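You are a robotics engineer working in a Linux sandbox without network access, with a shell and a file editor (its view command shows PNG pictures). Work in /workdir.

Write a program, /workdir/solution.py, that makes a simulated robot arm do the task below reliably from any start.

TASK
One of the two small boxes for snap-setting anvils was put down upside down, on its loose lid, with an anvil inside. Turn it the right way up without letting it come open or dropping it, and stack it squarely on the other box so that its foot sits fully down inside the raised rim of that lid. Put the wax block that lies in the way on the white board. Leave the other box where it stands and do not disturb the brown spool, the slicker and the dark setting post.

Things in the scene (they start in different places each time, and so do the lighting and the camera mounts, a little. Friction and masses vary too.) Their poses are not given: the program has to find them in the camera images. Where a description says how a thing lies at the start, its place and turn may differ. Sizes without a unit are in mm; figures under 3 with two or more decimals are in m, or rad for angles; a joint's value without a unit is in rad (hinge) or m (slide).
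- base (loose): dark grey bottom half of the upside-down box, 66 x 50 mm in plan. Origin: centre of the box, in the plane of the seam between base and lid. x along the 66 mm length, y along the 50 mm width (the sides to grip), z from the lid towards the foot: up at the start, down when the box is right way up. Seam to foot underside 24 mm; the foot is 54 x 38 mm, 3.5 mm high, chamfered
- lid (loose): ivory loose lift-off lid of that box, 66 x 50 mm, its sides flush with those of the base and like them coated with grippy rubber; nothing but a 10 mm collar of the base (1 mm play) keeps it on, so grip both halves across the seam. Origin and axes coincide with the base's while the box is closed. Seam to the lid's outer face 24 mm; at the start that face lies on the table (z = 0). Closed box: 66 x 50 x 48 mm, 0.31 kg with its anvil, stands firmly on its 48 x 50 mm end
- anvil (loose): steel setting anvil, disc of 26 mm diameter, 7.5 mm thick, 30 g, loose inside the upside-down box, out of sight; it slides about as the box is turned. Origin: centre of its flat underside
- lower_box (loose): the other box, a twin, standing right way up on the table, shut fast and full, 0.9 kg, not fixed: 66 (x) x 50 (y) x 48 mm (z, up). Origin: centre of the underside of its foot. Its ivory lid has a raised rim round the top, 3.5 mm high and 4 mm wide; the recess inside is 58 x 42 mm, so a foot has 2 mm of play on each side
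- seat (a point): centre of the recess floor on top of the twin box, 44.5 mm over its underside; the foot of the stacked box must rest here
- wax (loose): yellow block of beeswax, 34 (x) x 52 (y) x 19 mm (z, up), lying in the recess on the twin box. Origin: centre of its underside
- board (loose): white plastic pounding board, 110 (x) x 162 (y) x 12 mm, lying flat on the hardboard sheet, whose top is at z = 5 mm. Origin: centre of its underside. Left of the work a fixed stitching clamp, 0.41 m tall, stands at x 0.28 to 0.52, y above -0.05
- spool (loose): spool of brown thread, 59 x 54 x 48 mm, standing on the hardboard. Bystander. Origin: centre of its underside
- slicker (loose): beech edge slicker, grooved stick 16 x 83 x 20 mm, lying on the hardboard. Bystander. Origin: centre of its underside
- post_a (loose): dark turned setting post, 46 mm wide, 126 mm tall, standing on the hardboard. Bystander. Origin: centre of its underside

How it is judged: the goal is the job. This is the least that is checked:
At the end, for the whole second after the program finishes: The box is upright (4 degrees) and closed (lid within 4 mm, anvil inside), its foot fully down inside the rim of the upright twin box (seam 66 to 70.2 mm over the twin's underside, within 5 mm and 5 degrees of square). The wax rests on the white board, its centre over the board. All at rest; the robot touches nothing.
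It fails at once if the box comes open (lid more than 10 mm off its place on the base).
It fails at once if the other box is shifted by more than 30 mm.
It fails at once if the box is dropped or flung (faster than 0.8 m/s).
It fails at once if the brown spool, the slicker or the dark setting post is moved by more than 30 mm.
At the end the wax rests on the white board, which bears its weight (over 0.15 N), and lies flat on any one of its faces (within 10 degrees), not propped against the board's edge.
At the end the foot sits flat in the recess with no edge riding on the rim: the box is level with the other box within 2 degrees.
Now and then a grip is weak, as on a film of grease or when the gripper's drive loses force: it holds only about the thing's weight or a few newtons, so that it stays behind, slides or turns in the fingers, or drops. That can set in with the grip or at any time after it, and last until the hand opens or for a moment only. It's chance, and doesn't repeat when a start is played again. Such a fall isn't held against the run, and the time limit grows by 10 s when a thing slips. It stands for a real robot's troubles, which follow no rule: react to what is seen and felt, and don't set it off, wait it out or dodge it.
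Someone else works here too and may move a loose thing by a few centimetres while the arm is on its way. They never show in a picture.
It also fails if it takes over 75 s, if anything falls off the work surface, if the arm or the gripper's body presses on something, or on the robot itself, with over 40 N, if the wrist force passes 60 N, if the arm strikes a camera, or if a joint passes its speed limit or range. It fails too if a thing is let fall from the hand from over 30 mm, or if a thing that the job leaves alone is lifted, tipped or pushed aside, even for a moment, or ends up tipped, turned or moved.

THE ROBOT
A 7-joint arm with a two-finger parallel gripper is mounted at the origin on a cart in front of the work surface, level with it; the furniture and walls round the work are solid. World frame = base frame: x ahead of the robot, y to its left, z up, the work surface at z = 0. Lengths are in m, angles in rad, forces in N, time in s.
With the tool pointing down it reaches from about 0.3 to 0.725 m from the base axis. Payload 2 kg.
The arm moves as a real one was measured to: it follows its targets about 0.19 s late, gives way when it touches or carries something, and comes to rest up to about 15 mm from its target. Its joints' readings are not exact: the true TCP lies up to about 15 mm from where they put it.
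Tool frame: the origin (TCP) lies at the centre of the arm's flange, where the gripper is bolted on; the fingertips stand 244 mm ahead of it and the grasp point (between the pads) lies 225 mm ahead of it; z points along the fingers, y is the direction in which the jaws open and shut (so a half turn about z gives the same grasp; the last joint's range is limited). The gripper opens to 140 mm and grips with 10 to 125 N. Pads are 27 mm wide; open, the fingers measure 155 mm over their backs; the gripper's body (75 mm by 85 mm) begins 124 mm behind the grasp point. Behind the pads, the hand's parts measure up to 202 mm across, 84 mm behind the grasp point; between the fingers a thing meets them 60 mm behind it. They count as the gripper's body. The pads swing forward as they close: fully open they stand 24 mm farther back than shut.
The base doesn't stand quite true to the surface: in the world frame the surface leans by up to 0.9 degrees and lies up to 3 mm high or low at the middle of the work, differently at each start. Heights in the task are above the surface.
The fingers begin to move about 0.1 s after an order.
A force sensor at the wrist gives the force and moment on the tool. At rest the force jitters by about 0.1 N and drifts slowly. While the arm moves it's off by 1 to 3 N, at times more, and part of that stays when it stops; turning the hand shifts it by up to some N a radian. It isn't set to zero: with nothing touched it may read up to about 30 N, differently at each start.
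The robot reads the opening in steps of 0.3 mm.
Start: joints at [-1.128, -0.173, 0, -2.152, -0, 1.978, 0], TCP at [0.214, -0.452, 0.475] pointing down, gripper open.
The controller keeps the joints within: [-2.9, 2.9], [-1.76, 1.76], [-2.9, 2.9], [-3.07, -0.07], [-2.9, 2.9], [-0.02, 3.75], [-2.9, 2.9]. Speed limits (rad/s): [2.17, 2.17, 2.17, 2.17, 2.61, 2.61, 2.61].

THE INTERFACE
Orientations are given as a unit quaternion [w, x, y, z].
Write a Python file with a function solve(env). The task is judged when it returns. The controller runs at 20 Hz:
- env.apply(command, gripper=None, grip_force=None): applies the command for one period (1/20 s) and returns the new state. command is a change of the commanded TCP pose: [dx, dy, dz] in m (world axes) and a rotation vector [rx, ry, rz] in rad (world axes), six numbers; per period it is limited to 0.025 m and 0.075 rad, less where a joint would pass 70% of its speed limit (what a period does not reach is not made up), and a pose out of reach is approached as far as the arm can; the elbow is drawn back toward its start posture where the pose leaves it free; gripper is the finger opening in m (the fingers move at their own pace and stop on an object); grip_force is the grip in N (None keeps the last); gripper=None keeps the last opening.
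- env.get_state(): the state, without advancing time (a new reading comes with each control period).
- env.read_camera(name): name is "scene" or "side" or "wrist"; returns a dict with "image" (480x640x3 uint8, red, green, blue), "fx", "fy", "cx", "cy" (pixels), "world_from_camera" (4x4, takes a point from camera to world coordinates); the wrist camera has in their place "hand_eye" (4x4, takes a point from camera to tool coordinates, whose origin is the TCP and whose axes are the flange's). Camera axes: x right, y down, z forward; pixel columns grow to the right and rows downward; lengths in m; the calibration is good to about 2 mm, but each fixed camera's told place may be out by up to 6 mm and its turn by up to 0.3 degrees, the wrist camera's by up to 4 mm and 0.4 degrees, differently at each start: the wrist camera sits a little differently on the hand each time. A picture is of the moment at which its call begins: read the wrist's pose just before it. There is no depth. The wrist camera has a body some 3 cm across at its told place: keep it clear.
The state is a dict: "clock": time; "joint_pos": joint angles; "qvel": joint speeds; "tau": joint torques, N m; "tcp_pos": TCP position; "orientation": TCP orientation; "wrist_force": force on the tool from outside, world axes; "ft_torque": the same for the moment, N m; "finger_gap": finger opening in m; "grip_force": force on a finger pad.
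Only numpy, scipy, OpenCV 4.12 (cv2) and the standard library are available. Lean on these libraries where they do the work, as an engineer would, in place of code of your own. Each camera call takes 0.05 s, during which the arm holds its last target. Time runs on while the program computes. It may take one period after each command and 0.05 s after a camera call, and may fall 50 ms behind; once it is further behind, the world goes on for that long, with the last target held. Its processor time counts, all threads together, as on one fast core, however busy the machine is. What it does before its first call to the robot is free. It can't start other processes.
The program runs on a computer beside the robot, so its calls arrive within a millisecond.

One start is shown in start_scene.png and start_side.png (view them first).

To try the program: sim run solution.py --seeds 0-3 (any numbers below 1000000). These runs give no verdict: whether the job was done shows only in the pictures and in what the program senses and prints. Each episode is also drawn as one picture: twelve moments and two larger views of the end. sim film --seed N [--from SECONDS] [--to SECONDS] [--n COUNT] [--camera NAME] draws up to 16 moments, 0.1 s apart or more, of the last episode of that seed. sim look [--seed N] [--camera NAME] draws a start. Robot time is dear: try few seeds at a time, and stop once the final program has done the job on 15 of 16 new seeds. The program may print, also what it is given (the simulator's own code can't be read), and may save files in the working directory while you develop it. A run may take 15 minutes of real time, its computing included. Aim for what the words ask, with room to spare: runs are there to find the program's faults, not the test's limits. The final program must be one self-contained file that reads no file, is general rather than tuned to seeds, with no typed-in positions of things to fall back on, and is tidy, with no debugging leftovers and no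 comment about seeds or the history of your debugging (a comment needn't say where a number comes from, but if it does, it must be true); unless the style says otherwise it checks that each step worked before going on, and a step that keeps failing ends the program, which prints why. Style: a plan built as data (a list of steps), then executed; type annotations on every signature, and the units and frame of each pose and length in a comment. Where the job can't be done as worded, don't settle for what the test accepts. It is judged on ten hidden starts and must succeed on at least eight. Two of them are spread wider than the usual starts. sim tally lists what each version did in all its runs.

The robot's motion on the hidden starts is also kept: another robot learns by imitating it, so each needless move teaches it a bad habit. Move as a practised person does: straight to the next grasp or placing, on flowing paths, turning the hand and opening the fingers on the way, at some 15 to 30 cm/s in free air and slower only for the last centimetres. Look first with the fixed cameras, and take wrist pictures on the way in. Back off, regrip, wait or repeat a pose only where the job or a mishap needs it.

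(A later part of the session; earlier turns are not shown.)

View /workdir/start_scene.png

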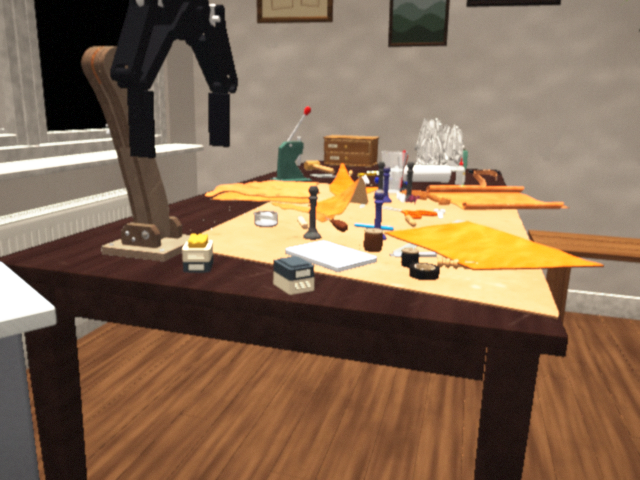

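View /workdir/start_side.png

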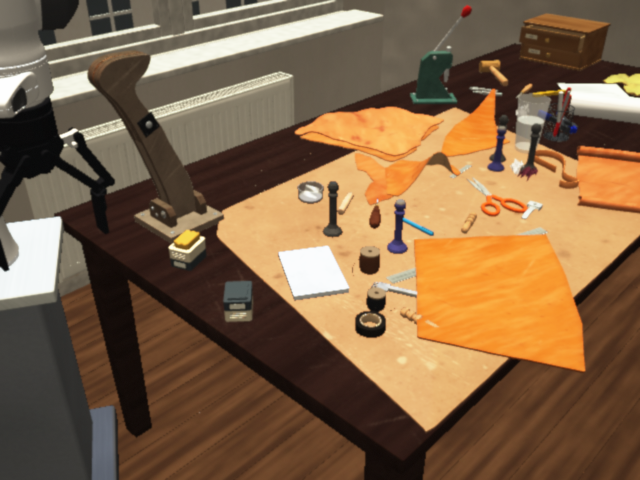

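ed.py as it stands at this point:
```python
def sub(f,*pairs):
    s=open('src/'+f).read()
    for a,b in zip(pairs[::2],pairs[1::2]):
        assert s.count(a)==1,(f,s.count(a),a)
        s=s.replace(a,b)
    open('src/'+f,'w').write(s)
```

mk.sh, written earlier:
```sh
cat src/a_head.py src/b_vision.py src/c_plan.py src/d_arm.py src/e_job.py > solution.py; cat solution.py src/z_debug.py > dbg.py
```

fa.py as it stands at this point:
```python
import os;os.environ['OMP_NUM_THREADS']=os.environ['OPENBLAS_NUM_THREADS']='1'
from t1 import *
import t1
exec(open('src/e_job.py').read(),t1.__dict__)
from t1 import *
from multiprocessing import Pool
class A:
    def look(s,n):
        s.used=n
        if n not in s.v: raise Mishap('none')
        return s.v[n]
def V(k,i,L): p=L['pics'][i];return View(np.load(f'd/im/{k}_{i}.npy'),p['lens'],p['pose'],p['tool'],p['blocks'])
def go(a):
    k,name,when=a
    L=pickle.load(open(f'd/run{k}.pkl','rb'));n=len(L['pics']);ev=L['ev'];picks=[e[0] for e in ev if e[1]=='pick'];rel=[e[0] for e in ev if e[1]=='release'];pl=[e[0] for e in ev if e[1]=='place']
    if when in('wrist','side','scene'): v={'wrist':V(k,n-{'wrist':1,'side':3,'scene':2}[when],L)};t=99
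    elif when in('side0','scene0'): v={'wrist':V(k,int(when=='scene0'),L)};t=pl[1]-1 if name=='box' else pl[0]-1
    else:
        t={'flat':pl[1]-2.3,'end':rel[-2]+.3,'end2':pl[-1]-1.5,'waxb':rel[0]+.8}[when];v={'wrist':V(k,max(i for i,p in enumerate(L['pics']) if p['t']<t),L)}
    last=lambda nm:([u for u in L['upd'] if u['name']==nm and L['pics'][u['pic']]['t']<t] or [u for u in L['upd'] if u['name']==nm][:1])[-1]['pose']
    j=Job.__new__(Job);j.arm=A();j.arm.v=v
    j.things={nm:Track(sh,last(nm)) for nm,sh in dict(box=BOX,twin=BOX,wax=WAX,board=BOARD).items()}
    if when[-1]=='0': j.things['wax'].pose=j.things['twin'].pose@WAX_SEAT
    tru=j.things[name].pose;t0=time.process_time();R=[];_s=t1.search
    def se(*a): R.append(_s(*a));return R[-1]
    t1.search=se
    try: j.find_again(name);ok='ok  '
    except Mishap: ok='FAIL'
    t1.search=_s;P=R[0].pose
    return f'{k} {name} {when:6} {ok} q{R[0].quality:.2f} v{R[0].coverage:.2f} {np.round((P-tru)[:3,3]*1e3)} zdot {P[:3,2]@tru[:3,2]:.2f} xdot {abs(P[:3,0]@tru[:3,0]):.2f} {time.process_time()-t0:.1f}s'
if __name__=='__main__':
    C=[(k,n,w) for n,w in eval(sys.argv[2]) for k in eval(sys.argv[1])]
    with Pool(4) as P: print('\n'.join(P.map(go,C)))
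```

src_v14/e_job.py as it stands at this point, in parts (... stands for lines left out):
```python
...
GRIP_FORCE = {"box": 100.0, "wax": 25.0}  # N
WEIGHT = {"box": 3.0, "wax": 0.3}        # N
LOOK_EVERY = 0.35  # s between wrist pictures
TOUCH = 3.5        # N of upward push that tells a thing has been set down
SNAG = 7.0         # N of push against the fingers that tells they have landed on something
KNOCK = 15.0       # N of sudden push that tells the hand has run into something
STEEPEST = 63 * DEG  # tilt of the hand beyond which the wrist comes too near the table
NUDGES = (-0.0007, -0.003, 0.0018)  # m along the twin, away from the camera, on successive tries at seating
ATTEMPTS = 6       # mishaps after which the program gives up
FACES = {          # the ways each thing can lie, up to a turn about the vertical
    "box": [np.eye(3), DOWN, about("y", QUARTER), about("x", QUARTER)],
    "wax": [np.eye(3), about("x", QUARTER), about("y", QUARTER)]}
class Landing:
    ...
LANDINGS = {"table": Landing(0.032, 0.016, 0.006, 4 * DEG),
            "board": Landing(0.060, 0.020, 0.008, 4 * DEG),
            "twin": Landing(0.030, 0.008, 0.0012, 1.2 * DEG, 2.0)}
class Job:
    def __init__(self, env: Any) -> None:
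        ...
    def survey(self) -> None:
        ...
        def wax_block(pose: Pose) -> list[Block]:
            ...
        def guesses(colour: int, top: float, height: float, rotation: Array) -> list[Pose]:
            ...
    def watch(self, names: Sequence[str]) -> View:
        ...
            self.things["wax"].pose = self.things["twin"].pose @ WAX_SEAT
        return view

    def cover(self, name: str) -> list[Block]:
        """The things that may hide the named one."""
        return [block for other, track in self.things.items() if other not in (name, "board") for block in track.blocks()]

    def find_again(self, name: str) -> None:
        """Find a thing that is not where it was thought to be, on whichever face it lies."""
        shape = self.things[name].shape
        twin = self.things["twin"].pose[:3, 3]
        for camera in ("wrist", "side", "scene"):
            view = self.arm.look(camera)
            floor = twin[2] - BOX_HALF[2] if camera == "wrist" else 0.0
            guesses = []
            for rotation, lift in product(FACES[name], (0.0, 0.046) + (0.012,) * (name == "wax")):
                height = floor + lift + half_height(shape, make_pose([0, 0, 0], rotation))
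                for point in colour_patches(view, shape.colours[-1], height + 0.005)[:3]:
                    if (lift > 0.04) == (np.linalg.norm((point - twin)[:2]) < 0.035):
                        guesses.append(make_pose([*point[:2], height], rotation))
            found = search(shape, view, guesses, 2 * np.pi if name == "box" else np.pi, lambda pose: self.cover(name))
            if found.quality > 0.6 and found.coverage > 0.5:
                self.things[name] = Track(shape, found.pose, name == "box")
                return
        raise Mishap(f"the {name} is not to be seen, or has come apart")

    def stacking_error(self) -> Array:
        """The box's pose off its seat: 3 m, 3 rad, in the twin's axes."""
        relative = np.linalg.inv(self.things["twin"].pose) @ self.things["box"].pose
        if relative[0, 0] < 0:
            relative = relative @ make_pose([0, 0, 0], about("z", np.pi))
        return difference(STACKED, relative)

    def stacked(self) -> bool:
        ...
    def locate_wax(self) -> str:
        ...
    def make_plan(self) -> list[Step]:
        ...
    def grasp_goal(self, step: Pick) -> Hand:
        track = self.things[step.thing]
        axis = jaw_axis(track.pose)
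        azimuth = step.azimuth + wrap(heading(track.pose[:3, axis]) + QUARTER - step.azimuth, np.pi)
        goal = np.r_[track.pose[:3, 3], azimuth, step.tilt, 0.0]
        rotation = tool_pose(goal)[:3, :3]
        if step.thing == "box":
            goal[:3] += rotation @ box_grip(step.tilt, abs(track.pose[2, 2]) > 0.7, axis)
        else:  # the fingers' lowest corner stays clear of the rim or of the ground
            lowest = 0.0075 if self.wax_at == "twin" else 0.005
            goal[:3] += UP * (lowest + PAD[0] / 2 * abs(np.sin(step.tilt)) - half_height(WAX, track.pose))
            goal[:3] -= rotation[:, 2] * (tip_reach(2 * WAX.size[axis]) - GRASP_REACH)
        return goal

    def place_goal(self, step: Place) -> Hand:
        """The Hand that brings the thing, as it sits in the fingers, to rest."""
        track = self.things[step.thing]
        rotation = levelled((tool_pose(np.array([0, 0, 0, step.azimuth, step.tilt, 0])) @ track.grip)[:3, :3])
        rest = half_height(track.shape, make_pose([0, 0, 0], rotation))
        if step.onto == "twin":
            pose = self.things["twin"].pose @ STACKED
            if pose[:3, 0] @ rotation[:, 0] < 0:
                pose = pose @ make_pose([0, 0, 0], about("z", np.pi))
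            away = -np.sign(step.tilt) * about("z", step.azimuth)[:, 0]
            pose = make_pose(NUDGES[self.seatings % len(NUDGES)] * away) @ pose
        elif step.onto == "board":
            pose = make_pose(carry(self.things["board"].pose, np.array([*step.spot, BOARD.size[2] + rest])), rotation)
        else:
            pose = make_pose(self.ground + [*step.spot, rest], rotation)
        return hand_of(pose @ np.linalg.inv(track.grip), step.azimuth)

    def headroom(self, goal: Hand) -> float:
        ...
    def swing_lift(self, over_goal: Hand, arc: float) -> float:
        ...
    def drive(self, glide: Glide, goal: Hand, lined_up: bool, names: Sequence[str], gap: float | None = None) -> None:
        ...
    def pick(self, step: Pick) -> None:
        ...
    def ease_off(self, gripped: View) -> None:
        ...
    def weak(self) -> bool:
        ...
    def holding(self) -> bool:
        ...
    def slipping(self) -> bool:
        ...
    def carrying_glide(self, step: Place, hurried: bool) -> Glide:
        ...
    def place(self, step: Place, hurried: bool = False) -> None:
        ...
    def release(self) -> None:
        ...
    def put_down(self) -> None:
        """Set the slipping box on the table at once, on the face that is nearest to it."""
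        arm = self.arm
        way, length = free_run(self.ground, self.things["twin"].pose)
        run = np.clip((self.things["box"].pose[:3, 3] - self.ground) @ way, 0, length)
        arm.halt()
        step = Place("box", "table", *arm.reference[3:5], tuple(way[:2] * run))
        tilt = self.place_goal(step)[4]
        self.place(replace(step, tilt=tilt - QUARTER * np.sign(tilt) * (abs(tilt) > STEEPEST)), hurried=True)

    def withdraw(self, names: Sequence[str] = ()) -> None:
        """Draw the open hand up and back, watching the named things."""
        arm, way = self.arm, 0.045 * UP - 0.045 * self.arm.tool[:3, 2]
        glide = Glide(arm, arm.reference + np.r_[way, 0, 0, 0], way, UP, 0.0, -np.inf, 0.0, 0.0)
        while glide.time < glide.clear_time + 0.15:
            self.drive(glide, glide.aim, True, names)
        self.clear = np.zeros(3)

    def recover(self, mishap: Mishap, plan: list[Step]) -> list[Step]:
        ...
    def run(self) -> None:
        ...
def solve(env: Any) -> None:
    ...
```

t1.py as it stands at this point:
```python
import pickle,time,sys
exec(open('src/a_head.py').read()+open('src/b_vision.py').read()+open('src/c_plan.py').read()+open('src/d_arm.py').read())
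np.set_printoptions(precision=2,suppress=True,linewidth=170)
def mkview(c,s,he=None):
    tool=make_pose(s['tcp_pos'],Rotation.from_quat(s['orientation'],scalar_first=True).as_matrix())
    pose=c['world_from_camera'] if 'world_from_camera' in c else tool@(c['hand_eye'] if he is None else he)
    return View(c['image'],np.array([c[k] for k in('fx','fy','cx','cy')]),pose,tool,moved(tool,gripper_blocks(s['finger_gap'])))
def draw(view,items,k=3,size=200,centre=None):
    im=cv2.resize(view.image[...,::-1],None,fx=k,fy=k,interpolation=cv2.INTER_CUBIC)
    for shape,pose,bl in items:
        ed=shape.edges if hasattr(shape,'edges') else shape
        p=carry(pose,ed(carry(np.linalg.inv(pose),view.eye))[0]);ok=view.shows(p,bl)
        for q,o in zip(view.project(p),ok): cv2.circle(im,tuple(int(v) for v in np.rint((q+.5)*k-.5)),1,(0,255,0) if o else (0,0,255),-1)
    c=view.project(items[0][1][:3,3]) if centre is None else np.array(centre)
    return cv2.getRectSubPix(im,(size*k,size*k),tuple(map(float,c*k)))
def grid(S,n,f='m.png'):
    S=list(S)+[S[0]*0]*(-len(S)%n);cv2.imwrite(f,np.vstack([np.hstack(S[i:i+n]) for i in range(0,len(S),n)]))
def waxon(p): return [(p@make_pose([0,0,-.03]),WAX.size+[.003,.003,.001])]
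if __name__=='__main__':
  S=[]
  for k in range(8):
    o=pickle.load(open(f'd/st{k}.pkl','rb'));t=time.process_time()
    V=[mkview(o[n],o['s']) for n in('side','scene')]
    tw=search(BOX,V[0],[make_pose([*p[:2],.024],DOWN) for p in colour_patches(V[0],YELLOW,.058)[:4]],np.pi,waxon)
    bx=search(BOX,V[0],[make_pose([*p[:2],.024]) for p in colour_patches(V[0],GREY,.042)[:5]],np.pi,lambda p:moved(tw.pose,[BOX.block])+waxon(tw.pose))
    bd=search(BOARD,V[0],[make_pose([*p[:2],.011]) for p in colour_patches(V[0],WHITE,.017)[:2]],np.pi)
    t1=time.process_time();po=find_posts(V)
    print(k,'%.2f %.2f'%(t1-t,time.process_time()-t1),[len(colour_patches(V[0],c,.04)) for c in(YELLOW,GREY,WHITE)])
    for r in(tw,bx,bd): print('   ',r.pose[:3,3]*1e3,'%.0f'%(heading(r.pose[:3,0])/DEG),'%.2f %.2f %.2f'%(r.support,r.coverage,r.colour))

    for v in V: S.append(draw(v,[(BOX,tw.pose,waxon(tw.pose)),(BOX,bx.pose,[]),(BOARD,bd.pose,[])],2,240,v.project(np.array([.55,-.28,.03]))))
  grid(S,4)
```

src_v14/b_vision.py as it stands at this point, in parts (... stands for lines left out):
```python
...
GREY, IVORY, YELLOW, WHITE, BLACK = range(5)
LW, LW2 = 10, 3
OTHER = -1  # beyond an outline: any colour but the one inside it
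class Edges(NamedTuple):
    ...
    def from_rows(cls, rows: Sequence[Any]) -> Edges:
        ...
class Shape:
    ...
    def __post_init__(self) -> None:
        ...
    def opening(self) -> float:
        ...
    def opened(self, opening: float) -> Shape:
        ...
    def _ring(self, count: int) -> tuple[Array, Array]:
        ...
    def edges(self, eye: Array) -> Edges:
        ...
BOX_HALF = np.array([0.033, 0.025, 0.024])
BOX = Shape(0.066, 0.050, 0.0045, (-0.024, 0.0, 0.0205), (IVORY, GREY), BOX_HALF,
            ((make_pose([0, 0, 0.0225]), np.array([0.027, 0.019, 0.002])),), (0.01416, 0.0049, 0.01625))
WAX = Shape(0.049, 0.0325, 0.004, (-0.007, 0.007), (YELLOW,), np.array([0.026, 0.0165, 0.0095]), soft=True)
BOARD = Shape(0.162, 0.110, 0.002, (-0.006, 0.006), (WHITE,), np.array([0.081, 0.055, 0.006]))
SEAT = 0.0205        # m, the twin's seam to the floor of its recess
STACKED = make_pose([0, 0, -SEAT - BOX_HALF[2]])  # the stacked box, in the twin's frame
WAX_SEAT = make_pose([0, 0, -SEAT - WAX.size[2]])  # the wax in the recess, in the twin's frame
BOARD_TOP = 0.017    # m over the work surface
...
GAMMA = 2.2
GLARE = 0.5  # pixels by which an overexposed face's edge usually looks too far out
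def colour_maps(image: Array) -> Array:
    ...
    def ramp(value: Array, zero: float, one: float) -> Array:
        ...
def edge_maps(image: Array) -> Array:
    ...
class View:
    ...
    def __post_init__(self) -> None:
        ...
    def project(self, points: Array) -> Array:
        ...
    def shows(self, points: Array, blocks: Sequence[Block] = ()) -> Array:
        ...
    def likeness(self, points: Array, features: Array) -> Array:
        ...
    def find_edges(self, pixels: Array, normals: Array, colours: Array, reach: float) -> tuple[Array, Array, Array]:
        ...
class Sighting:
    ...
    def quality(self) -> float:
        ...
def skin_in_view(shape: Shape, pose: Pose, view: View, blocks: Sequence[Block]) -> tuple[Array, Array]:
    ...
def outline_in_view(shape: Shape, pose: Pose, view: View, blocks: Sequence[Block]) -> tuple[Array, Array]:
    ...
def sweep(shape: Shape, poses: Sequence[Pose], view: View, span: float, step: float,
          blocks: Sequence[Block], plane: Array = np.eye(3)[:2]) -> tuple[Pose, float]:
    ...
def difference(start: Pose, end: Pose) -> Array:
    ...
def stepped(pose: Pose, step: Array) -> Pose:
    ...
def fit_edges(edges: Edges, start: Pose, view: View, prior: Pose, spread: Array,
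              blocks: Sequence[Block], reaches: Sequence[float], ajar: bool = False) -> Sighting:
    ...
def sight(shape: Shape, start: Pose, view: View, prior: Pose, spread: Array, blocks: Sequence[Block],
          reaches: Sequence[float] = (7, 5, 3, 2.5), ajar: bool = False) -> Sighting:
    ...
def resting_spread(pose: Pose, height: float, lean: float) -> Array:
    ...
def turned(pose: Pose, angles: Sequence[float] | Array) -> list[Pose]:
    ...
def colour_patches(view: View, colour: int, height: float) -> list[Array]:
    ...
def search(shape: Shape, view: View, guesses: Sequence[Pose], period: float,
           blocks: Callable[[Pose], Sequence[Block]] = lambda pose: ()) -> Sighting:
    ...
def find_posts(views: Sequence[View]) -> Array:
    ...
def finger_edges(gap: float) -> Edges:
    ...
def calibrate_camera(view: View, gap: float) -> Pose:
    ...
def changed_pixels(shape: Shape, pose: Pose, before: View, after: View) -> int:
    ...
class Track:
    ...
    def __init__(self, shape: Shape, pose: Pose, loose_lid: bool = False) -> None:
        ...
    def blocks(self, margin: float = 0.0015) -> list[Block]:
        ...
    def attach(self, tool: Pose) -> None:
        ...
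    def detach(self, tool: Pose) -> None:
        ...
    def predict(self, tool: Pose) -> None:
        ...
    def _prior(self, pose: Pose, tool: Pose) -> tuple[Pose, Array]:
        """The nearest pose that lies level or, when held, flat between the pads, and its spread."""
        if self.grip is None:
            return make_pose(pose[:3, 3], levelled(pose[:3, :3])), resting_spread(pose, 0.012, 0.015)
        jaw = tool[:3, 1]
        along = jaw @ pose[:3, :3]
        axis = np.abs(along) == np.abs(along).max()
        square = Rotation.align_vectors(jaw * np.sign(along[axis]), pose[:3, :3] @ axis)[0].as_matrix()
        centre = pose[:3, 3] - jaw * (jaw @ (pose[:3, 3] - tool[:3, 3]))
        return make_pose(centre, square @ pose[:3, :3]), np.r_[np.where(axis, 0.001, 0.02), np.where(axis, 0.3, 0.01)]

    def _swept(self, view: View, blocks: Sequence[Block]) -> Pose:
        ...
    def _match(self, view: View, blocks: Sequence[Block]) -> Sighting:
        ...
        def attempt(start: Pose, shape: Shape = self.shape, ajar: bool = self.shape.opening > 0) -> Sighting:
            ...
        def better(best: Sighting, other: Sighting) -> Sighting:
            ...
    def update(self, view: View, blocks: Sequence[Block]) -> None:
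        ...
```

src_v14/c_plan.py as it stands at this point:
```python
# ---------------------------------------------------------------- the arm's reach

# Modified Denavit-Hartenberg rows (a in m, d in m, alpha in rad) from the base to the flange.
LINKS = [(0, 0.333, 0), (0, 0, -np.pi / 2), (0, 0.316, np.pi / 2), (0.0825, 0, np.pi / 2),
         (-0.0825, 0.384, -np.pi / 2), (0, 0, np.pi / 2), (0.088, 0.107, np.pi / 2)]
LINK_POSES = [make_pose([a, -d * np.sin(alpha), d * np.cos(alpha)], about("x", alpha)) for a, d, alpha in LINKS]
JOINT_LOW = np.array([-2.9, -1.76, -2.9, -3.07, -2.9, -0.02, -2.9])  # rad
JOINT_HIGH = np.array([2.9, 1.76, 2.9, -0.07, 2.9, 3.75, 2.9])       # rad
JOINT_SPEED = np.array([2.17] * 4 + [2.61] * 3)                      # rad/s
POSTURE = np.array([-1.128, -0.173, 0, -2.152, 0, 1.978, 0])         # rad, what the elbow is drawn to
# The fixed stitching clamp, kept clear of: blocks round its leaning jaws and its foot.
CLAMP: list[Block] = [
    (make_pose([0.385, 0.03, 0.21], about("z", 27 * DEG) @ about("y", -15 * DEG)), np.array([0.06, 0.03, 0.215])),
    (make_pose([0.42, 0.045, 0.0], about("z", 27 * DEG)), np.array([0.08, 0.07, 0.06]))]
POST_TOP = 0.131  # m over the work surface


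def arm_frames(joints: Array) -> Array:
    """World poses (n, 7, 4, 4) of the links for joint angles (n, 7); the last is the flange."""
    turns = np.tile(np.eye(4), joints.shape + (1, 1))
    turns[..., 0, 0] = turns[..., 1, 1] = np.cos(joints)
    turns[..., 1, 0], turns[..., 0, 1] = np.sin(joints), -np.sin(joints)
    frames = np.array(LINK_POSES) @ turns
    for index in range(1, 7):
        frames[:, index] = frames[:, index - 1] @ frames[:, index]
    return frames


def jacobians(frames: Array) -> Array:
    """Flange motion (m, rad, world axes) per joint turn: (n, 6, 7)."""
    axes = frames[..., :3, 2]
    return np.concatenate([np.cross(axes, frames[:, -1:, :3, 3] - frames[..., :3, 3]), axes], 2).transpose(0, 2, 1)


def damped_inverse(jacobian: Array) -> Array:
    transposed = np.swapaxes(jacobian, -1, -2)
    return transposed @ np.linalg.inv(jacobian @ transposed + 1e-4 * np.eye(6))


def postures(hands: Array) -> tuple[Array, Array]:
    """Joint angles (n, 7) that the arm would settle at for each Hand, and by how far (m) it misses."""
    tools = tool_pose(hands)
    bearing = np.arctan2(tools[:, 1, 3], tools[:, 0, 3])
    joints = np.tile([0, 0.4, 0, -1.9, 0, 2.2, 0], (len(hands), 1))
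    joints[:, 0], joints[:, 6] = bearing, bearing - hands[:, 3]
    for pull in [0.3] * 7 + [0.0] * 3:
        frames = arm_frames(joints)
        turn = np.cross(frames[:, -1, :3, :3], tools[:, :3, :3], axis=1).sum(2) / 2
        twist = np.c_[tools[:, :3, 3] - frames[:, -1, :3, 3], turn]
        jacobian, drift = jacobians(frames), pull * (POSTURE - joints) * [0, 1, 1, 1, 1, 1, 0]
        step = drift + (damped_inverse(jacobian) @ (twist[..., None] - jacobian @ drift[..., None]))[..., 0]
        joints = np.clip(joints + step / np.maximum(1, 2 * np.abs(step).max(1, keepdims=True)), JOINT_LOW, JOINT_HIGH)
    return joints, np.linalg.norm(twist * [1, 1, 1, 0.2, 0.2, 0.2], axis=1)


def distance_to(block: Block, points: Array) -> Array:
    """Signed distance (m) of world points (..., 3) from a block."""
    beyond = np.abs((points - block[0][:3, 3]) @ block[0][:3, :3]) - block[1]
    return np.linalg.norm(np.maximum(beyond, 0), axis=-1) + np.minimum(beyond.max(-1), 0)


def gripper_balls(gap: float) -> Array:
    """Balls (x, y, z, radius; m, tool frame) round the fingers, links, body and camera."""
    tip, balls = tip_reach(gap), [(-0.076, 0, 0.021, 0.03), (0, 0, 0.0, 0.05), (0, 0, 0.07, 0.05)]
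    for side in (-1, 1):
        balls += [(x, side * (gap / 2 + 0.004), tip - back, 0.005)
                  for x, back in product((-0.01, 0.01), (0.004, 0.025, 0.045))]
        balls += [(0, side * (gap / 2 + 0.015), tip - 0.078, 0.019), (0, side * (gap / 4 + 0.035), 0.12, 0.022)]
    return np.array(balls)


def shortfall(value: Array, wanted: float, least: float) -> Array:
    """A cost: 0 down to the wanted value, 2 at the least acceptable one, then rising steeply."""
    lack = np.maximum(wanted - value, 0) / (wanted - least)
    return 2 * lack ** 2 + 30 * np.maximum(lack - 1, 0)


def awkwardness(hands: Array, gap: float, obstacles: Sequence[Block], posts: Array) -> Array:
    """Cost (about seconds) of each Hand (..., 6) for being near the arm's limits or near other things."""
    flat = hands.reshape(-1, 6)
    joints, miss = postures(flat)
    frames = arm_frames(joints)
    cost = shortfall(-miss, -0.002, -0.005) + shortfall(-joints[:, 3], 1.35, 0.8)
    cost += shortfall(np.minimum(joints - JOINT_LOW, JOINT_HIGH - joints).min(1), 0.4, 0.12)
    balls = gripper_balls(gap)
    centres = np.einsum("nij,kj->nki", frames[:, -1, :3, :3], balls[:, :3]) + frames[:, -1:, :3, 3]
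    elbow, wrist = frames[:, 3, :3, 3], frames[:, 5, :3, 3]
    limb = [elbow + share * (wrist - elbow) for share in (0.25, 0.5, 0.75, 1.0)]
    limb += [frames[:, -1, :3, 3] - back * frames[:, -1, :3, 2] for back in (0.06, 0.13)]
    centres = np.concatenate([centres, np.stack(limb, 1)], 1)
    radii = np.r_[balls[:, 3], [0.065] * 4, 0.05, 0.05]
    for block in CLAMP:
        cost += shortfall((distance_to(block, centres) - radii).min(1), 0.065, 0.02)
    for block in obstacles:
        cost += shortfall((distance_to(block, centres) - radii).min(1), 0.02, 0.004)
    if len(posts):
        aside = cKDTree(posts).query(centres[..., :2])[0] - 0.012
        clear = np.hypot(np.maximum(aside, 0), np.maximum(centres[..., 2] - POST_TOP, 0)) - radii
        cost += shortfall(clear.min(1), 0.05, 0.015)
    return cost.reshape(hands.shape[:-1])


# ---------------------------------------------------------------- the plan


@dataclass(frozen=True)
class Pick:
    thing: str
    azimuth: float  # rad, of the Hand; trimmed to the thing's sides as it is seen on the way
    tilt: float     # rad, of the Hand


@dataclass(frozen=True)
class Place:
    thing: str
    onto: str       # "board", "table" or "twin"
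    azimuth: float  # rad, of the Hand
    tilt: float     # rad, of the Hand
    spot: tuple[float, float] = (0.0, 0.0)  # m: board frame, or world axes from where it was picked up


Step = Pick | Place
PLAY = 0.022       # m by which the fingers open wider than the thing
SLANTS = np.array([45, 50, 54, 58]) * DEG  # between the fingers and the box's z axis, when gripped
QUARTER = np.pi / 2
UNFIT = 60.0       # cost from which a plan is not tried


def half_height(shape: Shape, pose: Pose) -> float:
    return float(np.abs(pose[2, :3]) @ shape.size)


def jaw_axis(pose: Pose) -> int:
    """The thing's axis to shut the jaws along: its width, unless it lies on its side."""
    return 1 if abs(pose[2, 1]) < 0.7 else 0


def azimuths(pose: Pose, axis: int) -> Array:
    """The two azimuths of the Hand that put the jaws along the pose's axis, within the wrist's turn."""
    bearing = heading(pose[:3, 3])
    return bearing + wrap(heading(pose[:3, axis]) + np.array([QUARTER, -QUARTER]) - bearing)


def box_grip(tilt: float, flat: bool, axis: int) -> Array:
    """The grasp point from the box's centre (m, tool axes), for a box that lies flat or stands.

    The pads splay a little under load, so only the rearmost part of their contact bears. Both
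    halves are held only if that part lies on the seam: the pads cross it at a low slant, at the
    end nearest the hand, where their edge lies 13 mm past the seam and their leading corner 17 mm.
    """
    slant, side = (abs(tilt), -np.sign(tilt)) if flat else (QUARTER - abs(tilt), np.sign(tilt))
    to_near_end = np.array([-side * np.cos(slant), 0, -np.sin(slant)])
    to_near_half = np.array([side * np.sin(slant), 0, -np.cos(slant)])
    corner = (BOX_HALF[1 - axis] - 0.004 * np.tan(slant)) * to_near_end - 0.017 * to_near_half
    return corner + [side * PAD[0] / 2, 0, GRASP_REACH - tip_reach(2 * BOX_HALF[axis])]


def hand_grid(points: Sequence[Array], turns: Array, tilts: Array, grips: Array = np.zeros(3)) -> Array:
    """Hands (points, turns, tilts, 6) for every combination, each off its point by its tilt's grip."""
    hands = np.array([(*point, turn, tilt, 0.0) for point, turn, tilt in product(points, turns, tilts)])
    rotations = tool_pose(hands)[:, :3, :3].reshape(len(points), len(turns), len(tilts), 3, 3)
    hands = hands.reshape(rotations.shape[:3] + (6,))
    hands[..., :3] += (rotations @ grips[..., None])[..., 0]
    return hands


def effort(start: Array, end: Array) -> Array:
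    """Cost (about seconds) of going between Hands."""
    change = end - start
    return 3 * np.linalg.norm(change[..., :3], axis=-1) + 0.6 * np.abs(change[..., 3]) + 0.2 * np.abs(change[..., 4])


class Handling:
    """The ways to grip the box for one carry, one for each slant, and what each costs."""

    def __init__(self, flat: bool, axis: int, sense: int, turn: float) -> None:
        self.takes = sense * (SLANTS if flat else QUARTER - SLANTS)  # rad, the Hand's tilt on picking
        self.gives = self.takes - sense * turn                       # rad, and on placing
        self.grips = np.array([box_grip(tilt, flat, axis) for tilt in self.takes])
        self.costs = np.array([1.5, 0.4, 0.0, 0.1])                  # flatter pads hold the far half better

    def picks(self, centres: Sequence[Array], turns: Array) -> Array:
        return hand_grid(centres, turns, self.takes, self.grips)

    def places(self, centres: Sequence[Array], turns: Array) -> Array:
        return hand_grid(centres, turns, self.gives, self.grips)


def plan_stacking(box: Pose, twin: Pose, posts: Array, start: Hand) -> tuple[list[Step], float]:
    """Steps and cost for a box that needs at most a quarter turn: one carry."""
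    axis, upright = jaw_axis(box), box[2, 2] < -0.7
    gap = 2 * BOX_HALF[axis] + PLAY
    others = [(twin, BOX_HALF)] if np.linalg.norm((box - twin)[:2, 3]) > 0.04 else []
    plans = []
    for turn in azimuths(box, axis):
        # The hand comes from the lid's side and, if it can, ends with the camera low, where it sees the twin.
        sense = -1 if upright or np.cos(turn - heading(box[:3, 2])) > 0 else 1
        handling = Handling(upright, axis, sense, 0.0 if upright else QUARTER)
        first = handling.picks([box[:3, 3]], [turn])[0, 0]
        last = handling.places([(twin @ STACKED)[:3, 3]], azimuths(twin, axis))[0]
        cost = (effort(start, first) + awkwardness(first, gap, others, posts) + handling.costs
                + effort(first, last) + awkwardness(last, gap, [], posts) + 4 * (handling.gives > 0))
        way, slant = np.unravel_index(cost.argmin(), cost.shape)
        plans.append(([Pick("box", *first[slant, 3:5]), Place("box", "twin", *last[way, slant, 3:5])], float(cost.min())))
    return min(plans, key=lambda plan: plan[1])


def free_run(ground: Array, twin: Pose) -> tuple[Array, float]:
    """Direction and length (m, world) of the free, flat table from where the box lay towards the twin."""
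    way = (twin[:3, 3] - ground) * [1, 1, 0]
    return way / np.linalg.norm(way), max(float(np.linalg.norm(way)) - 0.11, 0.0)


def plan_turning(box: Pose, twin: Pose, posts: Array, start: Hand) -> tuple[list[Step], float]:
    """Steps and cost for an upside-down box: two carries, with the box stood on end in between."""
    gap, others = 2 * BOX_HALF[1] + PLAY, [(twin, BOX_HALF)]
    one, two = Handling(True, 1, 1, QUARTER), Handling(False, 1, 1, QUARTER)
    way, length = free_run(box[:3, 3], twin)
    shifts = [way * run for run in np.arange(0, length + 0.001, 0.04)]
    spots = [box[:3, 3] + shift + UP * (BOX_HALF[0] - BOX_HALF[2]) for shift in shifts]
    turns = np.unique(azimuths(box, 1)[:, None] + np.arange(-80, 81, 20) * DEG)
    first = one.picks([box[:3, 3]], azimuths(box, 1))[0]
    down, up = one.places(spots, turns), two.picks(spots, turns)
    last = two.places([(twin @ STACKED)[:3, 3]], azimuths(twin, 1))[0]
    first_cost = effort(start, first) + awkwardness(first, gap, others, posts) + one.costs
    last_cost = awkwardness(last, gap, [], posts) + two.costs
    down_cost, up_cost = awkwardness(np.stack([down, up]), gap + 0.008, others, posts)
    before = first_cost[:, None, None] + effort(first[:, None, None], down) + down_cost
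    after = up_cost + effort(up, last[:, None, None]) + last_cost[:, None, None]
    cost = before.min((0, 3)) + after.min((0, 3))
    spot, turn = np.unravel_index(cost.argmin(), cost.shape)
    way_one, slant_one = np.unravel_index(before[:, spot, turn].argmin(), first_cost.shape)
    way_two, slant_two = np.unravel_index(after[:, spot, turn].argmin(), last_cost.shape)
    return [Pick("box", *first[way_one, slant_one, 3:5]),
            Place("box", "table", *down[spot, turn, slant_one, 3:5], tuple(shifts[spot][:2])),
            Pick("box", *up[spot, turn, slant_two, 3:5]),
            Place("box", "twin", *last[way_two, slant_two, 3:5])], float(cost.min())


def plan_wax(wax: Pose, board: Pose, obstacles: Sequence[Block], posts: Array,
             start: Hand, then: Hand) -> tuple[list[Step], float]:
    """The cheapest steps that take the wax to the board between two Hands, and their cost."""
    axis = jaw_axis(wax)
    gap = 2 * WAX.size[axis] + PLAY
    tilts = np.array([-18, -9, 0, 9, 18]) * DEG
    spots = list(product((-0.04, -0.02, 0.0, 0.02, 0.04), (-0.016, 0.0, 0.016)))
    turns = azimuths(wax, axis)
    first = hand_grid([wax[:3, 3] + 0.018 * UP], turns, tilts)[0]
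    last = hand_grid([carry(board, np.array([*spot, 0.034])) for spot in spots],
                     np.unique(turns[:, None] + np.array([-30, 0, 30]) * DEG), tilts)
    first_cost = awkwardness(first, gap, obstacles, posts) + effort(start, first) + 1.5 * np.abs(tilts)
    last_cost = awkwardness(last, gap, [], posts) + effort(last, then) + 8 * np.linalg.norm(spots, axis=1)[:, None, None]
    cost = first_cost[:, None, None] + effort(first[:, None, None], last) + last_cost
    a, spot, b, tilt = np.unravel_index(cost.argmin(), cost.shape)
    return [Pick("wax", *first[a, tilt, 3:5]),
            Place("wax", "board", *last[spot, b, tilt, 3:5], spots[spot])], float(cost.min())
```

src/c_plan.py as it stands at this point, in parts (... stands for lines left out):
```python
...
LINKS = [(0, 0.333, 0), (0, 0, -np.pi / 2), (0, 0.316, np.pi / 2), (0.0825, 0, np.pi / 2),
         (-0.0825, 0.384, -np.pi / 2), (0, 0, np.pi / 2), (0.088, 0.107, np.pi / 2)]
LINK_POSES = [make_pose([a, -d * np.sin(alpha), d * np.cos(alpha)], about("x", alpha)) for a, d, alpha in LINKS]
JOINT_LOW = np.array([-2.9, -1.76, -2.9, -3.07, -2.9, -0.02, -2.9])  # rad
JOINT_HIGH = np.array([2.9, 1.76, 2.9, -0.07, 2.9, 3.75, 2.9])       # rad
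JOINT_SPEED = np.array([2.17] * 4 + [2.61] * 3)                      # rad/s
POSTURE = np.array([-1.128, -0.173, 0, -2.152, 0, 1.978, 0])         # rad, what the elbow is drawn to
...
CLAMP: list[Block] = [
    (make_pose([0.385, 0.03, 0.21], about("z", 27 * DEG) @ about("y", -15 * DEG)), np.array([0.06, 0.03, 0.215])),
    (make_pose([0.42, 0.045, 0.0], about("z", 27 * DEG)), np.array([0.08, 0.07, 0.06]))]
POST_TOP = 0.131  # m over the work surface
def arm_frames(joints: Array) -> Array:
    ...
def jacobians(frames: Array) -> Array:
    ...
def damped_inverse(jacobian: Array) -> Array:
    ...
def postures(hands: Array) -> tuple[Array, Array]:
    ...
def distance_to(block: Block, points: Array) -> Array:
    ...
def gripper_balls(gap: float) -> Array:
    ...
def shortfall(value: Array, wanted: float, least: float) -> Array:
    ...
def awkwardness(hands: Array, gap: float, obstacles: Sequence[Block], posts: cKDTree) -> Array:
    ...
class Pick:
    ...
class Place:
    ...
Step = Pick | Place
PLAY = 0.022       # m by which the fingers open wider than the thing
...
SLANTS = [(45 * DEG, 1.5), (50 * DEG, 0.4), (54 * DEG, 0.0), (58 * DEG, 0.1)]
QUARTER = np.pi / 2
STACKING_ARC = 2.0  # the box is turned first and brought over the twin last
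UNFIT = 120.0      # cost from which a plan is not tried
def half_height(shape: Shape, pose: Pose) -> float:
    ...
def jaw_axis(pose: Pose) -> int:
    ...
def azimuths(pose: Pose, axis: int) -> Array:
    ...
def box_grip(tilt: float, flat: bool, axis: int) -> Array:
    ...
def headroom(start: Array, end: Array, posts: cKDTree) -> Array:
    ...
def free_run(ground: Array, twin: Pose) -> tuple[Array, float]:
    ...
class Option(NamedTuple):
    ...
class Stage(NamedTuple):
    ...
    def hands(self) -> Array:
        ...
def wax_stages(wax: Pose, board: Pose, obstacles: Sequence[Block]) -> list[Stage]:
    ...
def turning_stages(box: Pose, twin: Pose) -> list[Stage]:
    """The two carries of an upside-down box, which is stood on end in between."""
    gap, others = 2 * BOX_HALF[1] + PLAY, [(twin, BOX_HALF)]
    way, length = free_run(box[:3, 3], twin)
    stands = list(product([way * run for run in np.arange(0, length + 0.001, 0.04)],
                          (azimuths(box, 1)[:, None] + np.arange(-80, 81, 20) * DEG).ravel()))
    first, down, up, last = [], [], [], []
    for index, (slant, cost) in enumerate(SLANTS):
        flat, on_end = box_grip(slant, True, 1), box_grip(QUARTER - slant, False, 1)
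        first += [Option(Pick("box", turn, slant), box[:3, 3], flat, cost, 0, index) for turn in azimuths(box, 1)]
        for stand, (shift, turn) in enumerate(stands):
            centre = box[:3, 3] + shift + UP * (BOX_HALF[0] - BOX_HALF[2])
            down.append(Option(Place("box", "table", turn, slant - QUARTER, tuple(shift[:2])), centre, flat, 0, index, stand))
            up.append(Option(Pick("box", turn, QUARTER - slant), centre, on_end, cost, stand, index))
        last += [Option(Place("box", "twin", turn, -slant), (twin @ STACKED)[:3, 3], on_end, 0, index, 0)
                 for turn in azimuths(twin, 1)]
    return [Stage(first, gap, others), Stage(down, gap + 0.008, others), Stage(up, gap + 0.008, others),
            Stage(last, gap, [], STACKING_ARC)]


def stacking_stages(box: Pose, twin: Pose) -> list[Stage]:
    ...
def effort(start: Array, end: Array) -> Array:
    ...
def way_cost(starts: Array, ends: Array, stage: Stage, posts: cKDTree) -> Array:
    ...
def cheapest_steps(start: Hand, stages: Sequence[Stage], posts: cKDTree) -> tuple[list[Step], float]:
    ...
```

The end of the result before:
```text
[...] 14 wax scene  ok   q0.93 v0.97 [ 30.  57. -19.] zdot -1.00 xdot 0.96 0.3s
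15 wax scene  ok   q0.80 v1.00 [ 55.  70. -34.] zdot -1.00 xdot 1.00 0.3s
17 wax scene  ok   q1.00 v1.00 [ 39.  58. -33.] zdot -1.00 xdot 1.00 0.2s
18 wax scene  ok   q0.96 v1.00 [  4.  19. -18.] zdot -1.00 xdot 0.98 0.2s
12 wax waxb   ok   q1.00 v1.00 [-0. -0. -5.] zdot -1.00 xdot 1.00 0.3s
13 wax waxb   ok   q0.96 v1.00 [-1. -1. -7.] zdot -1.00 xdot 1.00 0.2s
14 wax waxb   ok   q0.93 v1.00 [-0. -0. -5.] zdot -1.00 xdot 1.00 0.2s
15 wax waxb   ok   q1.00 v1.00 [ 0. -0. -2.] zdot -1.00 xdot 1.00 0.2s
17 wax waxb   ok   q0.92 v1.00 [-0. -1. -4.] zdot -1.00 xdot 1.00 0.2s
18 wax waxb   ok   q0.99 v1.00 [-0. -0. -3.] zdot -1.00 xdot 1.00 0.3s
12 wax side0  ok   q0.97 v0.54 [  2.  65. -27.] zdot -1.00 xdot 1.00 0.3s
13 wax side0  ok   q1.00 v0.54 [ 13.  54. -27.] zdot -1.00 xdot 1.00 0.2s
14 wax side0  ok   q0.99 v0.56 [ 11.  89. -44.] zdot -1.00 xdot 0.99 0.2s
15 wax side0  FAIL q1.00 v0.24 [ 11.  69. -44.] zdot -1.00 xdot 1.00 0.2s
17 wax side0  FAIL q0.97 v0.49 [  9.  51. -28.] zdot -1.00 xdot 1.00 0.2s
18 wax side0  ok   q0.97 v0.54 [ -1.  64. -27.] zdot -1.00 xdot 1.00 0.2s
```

```bash
cd /workdir; python3 - <<'E'
from ed import sub
s=open('src/e_job.py').read()
i=s.index('    def find_again');j=s.index('    def stacking_error')
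s=s[:i]+'''    def resting_places(self, name: str, view: View, floor: float) -> Iterator[Pose]:
        """Where the thing may lie, by the patches of its colour: on the twin, the board or the table at z = floor."""
        shape, twin, board = self.things[name].shape, self.things["twin"].pose, self.things["board"].pose
        for rotation in FACES[name]:
            rest = floor + half_height(shape, make_pose([0, 0, 0], rotation))
            on_twin = np.r_[twin[:2, 3], rest + BOX_HALF[2] + SEAT]
            yield make_pose(on_twin, rotation)
            for point in colour_patches(view, shape.colours[-1], rest)[:4]:
                ray = (view.eye - point) / (view.eye - point)[2]
                if (np.abs(carry(np.linalg.inv(board), point + BOARD_TOP * ray)[:2]) < BOARD.size[:2]).all():
                    yield make_pose(point + BOARD_TOP * ray, rotation)
                elif np.linalg.norm(point + (on_twin[2] - rest) * ray - on_twin) > 0.035 or name == "box":
                    yield make_pose(point, rotation)

    def find_again(self, name: str) -> None:
        """Find a thing that is not where it was thought to be, on whichever face it lies."""
        shape, table = self.things[name].shape, self.things["twin"].pose[2, 3] - BOX_HALF[2]
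        for camera, floor in (("wrist", table), ("side", 0.0), ("scene", 0.0)):
            view = self.arm.look(camera)
            found = search(shape, view, list(self.resting_places(name, view, floor)),
                           2 * np.pi if name == "box" else np.pi, lambda pose: self.cover(name))
            if found.quality > 0.58 and found.coverage > 0.4:
                self.things[name] = Track(shape, make_pose((table - floor) * UP) @ found.pose, name == "box")
                return
        raise Lost(f"the {name} is not to be seen, or has come apart")

'''+s[j:]
i=s.index('    def withdraw');j=s.index('    def run(')
s=s[:i]+'''    def withdraw(self, names: Sequence[str], straighten: bool = False) -> None:
        """Draw the open hand up and back, watching the named things; straightened, it has a wider view."""
        arm, way = self.arm, 0.045 * UP - 0.045 * self.arm.tool[:3, 2] * (not straighten)
        goal = (arm.reference + np.r_[way, 0, 0, 0]) * [1, 1, 1, 1, 0.5 if straighten else 1, 1]
        glide = Glide(arm, goal, way, UP, 0.0, -np.inf, 0.0, 0.0)
        while glide.time < glide.clear_time + 0.15 or glide.late < 0:
            self.drive(glide, goal, True, names)
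        self.clear = np.zeros(3)

    def recover(self, mishap: Mishap, plan: list[Step]) -> list[Step]:
        """Bring things to a known state after the plan's first step failed; returns the new plan."""
        name = plan[0].thing if plan else "box"
        if self.held and self.holding():
            if not isinstance(mishap, Slip):
                return plan
            self.put_down()
            self.watch(["box"])
            if not self.things["box"].misses:
                return self.make_plan()
        if self.held:
            self.release()
        self.arm.halt()
        lost = isinstance(mishap, Lost)
        if self.arm.reference[2] < (0.22 if lost else 0.11):
            self.withdraw(["twin"], lost)
        if name == "box":
            self.watch(["twin", "box"])
        if name == "wax" or self.things["box"].misses:
            self.find_again(name)
        if name == "wax":
            self.wax_at = self.locate_wax()
        return self.make_plan()

'''+s[j:]
open('src/e_job.py','w').write(s)
sub('d_arm.py','def ease(','''class Lost(Mishap):
    """No camera finds the thing."""


def ease(''')
sub('e_job.py','''            lowest = 0.0075 if self.wax_at == "twin" else 0.005
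            goal[:3] += UP * (lowest + PAD''','''            goal[:3] += UP * (0.0075 + PAD''')
sub('b_vision.py','''            return make_pose(pose[:3, 3], levelled(pose[:3, :3])), resting_spread(pose, 0.012, 0.015)''','''            height = 0.001 if self.shape.soft else 0.012  # a rough outline does not tell the distance
            return make_pose(pose[:3, 3], levelled(pose[:3, :3])), resting_spread(pose, height, 0.015)''')
E
python3 fa.py "12,13,14,15,17,18" "[('wax',w) for w in 'side scene waxb side0'.split()]+[('box',w) for w in 'wrist side0 end'.split()]"
python3 - <<'E'
import pickle,numpy as np
for k in range(12,19):
    L=pickle.load(open(f'/workdir/d/run{k}.pkl','rb'));pl=[e[0] for e in L['ev'] if e[1]=='place'][0];r=[e[0] for e in L['ev'] if e[1]=='release'][0]
    h=lambda t:[x for x in L['tick'] if x['t']<=t][-1]['hand'][2]*1e3
    z=lambda n:[round(u['pose'][2,3]*1e3) for u in L['upd'] if u['name']==n and L['pics'][u['pic']]['t']<r+.4]
    print(k,'%.1f %.1f'%(h(pl),h(r)),z('twin')[-1],z('wax'),z('board'))
E
```

```text
12 wax side   ok   q0.96 v1.00 [ -5.  -9. -15.] zdot -1.00 xdot 1.00 0.2s
13 wax side   FAIL q0.00 v0.00 [-708.  158.  -43.] zdot -1.00 xdot 0.77 0.1s
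14 wax side   ok   q0.97 v1.00 [ -3.  32. -19.] zdot -1.00 xdot 1.00 0.2s
15 wax side   ok   q0.90 v1.00 [  0.  14. -17.] zdot -1.00 xdot 1.00 0.2s
17 wax side   ok   q0.94 v1.00 [ -0.  25. -15.] zdot -1.00 xdot 1.00 0.2s
18 wax side   ok   q0.92 v1.00 [ -7.  25. -18.] zdot -1.00 xdot 1.00 0.2s
12 wax scene  ok   q0.96 v1.00 [ -5.  -8. -15.] zdot -1.00 xdot 1.00 0.2s
13 wax scene  FAIL q0.00 v0.00 [-708.  158.  -43.] zdot -1.00 xdot 0.77 0.1s
14 wax scene  ok   q0.95 v0.83 [ 30.  55. -19.] zdot -1.00 xdot 0.97 0.2s
15 wax scene  ok   q0.77 v1.00 [ 14.  22. -17.] zdot -1.00 xdot 1.00 0.2s
17 wax scene  ok   q1.00 v1.00 [ -5.  13. -16.] zdot -1.00 xdot 1.00 0.2s
18 wax scene  ok   q0.96 v1.00 [  4.  19. -18.] zdot -1.00 xdot 0.98 0.2s
12 wax waxb   ok   q1.00 v1.00 [-0. -0. -5.] zdot -1.00 xdot 1.00 0.2s
13 wax waxb   ok   q0.96 v1.00 [-1. -1. -7.] zdot -1.00 xdot 1.00 0.2s
14 wax waxb   ok   q0.93 v1.00 [-0. -0. -5.] zdot -1.00 xdot 1.00 0.2s
15 wax waxb   ok   q1.00 v1.00 [ 0. -0. -2.] zdot -1.00 xdot 1.00 0.2s
17 wax waxb   ok   q0.92 v1.00 [-0. -1. -4.] zdot -1.00 xdot 1.00 0.2s
18 wax waxb   ok   q0.99 v1.00 [-0. -0. -3.] zdot -1.00 xdot 1.00 0.2s
12 wax side0  ok   q0.86 v1.00 [-4. 16.  0.] zdot -1.00 xdot 1.00 0.1s
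13 wax side0  ok   q0.92 v1.00 [ 5. 16.  0.] zdot -1.00 xdot 1.00 0.1s
14 wax side0  ok   q0.95 v1.00 [ 0. 22.  0.] zdot -1.00 xdot 1.00 0.1s
15 wax side0  ok   q0.81 v1.00 [1. 7. 0.] zdot -1.00 xdot 1.00 0.1s
17 wax side0  ok   q0.95 v1.00 [-0. 14.  0.] zdot -1.00 xdot 1.00 0.1s
18 wax side0  ok   q0.88 v1.00 [-5. 16.  0.] zdot -1.00 xdot 1.00 0.1s
12 box wrist  ok   q0.98 v1.00 [-0.  0. -0.] zdot 1.00 xdot 1.00 1.5s
13 box wrist  ok   q0.85 v0.94 [ 1. -0. -1.] zdot 1.00 xdot 1.00 1.8s
14 box wrist  ok   q0.68 v1.00 [-2.  1. -0.] zdot 1.00 xdot 1.00 1.6s
15 box wrist  ok   q0.92 v1.00 [ 0.  0. -1.] zdot 1.00 xdot 1.00 1.4s
17 box wrist  ok   q0.80 v0.91 [-0. -1. -1.] zdot 1.00 xdot 1.00 1.6s
18 box wrist  ok   q0.65 v0.93 [ 0. -0. -1.] zdot 1.00 xdot 1.00 1.5s
12 box side0  ok   q0.79 v1.00 [ 4. 18. -1.] zdot 1.00 xdot 1.00 1.6s
13 box side0  ok   q0.80 v1.00 [10. 13.  5.] zdot 1.00 xdot 1.00 1.4s
14 box side0  ok   q0.69 v1.00 [ 3. 26. -0.] zdot 1.00 xdot 1.00 0.8s
15 box side0  ok   q0.64 v1.00 [6. 8. 1.] zdot 1.00 xdot 1.00 0.7s
17 box side0  ok   q0.81 v1.00 [ 4. 13.  3.] zdot 1.00 xdot 1.00 1.0s
18 box side0  ok   q0.79 v1.00 [ 2. 23. -4.] zdot 1.00 xdot 1.00 1.7s
12 box end    ok   q0.89 v1.00 [-1. -1. -2.] zdot 1.00 xdot 1.00 1.2s
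13 box end    ok   q0.97 v1.00 [-0.  0.  0.] zdot 1.00 xdot 1.00 1.2s
14 box end    ok   q0.96 v1.00 [-0. -0.  0.] zdot 1.00 xdot 1.00 1.6s
15 box end    ok   q0.96 v1.00 [-0.  0.  0.] zdot 1.00 xdot 1.00 1.2s
17 box end    ok   q0.79 v1.00 [0. 1. 1.] zdot 1.00 xdot 1.00 1.6s
18 box end    FAIL q0.43 v1.00 [ -9. -11. -12.] zdot 1.00 xdot 1.00 1.1s
12 73.8 49.4 24 [57, 64, 91, 83, 50, 45, 39] [8, 8, 10, 11, 11]
13 81.3 56.5 30 [64, 65, 94, 102, 96, 88, 61, 49, 41, 43] [11, 11, 11, -1, 9, 12, 13, 13]
14 78.2 51.5 27 [65, 66, 94, 96, 84, 48, 42, 42] [11, 4, 0, 1, 9, 10]
15 77.5 49.8 27 [60, 60, 88, 95, 88, 58, 44, 32, 37] [11, 11, 6, 0, 5, 8, 8]
16 75.1 46.4 24 [60, 61, 89, 96, 82, 50, 43, 33, 34] [7, 7, 7, 7, 8, 8, 8]
17 73.9 46.3 25 [58, 59, 87, 96, 96, 85, 46, 36, 28, 34] [11, 11, 24, 4, 2, 5, 6, 6]
18 72.3 45.2 23 [62, 64, 93, 98, 85, 52, 42, 37] [6, 4, 5, 7, 7, 7]
```

```bash
cd /workdir; sh mk.sh; sed -n '/^_pg = /,$p' m2.py > mis.txt; cat dbg.py mis.txt > m2.py; cat >> m2.py <<'E'
_pl = Job.place; _N = [0]
def _pl2(s, step, hurried=False):
    if step.thing == 'wax':
        _N[0] += 1
        if _N[0] == 1:
            s.arm.set_fingers(.045); r = s.arm.reference
            for i in range(16): s.arm.follow(r + [0, 0, .0022 * i, 0, 0, 0])
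            s.arm.set_fingers(0.0)
        if _N[0] == 2:
            step = replace(step, onto='table', spot=tuple((s.things['twin'].pose[:2, 3] - s.ground[:2]) * .55))
    return _pl(s, step, hurried)
Job.place = _pl2
E
sim run m2.py --seeds 13
```

```text
seed 13: ran (42.46 s, 0.86 s of it while the program computed)
  peaks (forces smoothed over 0.04 s; joint_speed as a share of its limit): {'wrist_N': 10.65, 'joint_speed': 0.51}; upsets: ['board was moved 32 mm at 2.1 s']
  printed:
    0.35 pick wax  -121/18 
    5.01 place wax board -121/18 
    At 5.0 s: the wax is gone from the fingers.
    5.01 release  
    5.21 withdraw  
    6.36 find_again wax 
    6.41 pick wax  -122/18 
    8.12 place wax table -122/18 
    9.82 release  
    At 10.1 s: the wax does not lie flat on the board.
    10.07 withdraw  
    11.17 find_again wax 
    11.22 pick wax  -123/18 
    12.93 place wax board -123/18 
    15.08 release  
    15.33 pick box  -118/54 
       changed 0 gap 45.5 l0 -16.9 bite -13.1
    19.73 place box table 2/-36 
    25.08 release  
    25.28 pick box  2/32 
       changed 0 gap 45.2 l0 15.0 bite -16.1
    29.48 place box twin 58/-58 
       check box [-3.4 -0.  -3.7 -0.2  0.2 -0. ] False
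    34.23 release  [-3.4 -0.  -3.7 -0.2  0.2 -0. ]
    34.43 withdraw  
       check None [-5.4  0.1 -4.8 -0.  -0.7  0.6] False
    At 35.5 s: the foot is not down in the recess.
    35.53 pick box  57/-54 
       changed 0 gap 45.2 l0 16.1 bite -14.4
    38.08 place box twin 58/-54 
       check box [ 0.7  0.2 -0.5 -0.1  0.1  0.1] True
    39.68 release  [ 0.7  0.2 -0.5 -0.1  0.1  0.1]
    39.88 withdraw  
       check None [-0.5  0.6 -0.9  0.1 -0.   0.2] True
    Done: the wax is on the board and the box is stacked.
    end 40.9 open -0.0 wax on board [-41.  16.  28.] [-0.5  0.6 -0.9  0.1 -0.   0.2]
    log 19
seed 13 drawn, picture: /workdir/pics/film_34_13.png
1 run
```

```bash
cd /workdir; python3 - <<'E'
from ed import sub
sub('c_plan.py','# m: board frame, or world axes from where it was picked up','# m: x, y in the board\'s frame, or x along the table\'s free run',
'''    stands = list(product([way * run for run in np.arange(0, length + 0.001, 0.04)],
                          (azimuths(box, 1)[:, None] + np.arange(-80, 81, 20) * DEG).ravel()))''','''    turns = (azimuths(box, 1)[:, None] + np.arange(-80, 81, 20) * DEG).ravel()
    stands = list(product(np.arange(0, length + 0.001, 0.04), turns))''','(shift, turn) in enumerate','(run, turn) in enumerate','box[:3, 3] + shift + UP','box[:3, 3] + way * run + UP','tuple(shift[:2])','(run, 0.0)')
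sub('e_job.py','''            pose = make_pose(self.ground + [*step.spot, rest], rotation)''','''            way, length = free_run(self.ground, self.things["twin"].pose)
            pose = make_pose(self.ground + way * np.clip(step.spot[0], 0, length) + rest * UP, rotation)''',
'''        way, length = free_run(self.ground, self.things["twin"].pose)
        run = np.clip((self.things["box"].pose[:3, 3] - self.ground) @ way, 0, length)
''','''        run = (self.things["box"].pose[:3, 3] - self.ground) @ free_run(self.ground, self.things["twin"].pose)[0]
''','tuple(way[:2] * run))','(run, 0.0))')
E
sh mk.sh; time sim look --seed 500 --camera side; ls pics | tail -3; ls
```

```text
picture: /workdir/pics/look_11.png
part_4_1.png
part_5_6.png
part_6_6.png
a1.py
a2.py
a3.py
a4.py
an.py
ct.py
ct2.py
ct3.py
d
dbg.py
dist.py
ed.py
fa.py
fin.py
id.py
id2.py
kin.py
la.py
m.png
m1.py
m2.png
m2.py
mis.txt
mk.sh
mo.py
ov.py
p0.py
p1.py
p2.py
p2tail.py
p3.py
p3tail.py
pics
rect.py
res.py
res2.py
rp.py
solution.py
src
src_v14
st.py
start_scene.png
start_side.png
t1.py
t2.py
t3.py
t4.py
t5.py
t6.py
t7.py
t8.py
tk.py
tune.py
zm.py
zr.py

real	0m7.520s
user	0m0.064s
sys	0m0.023s
```

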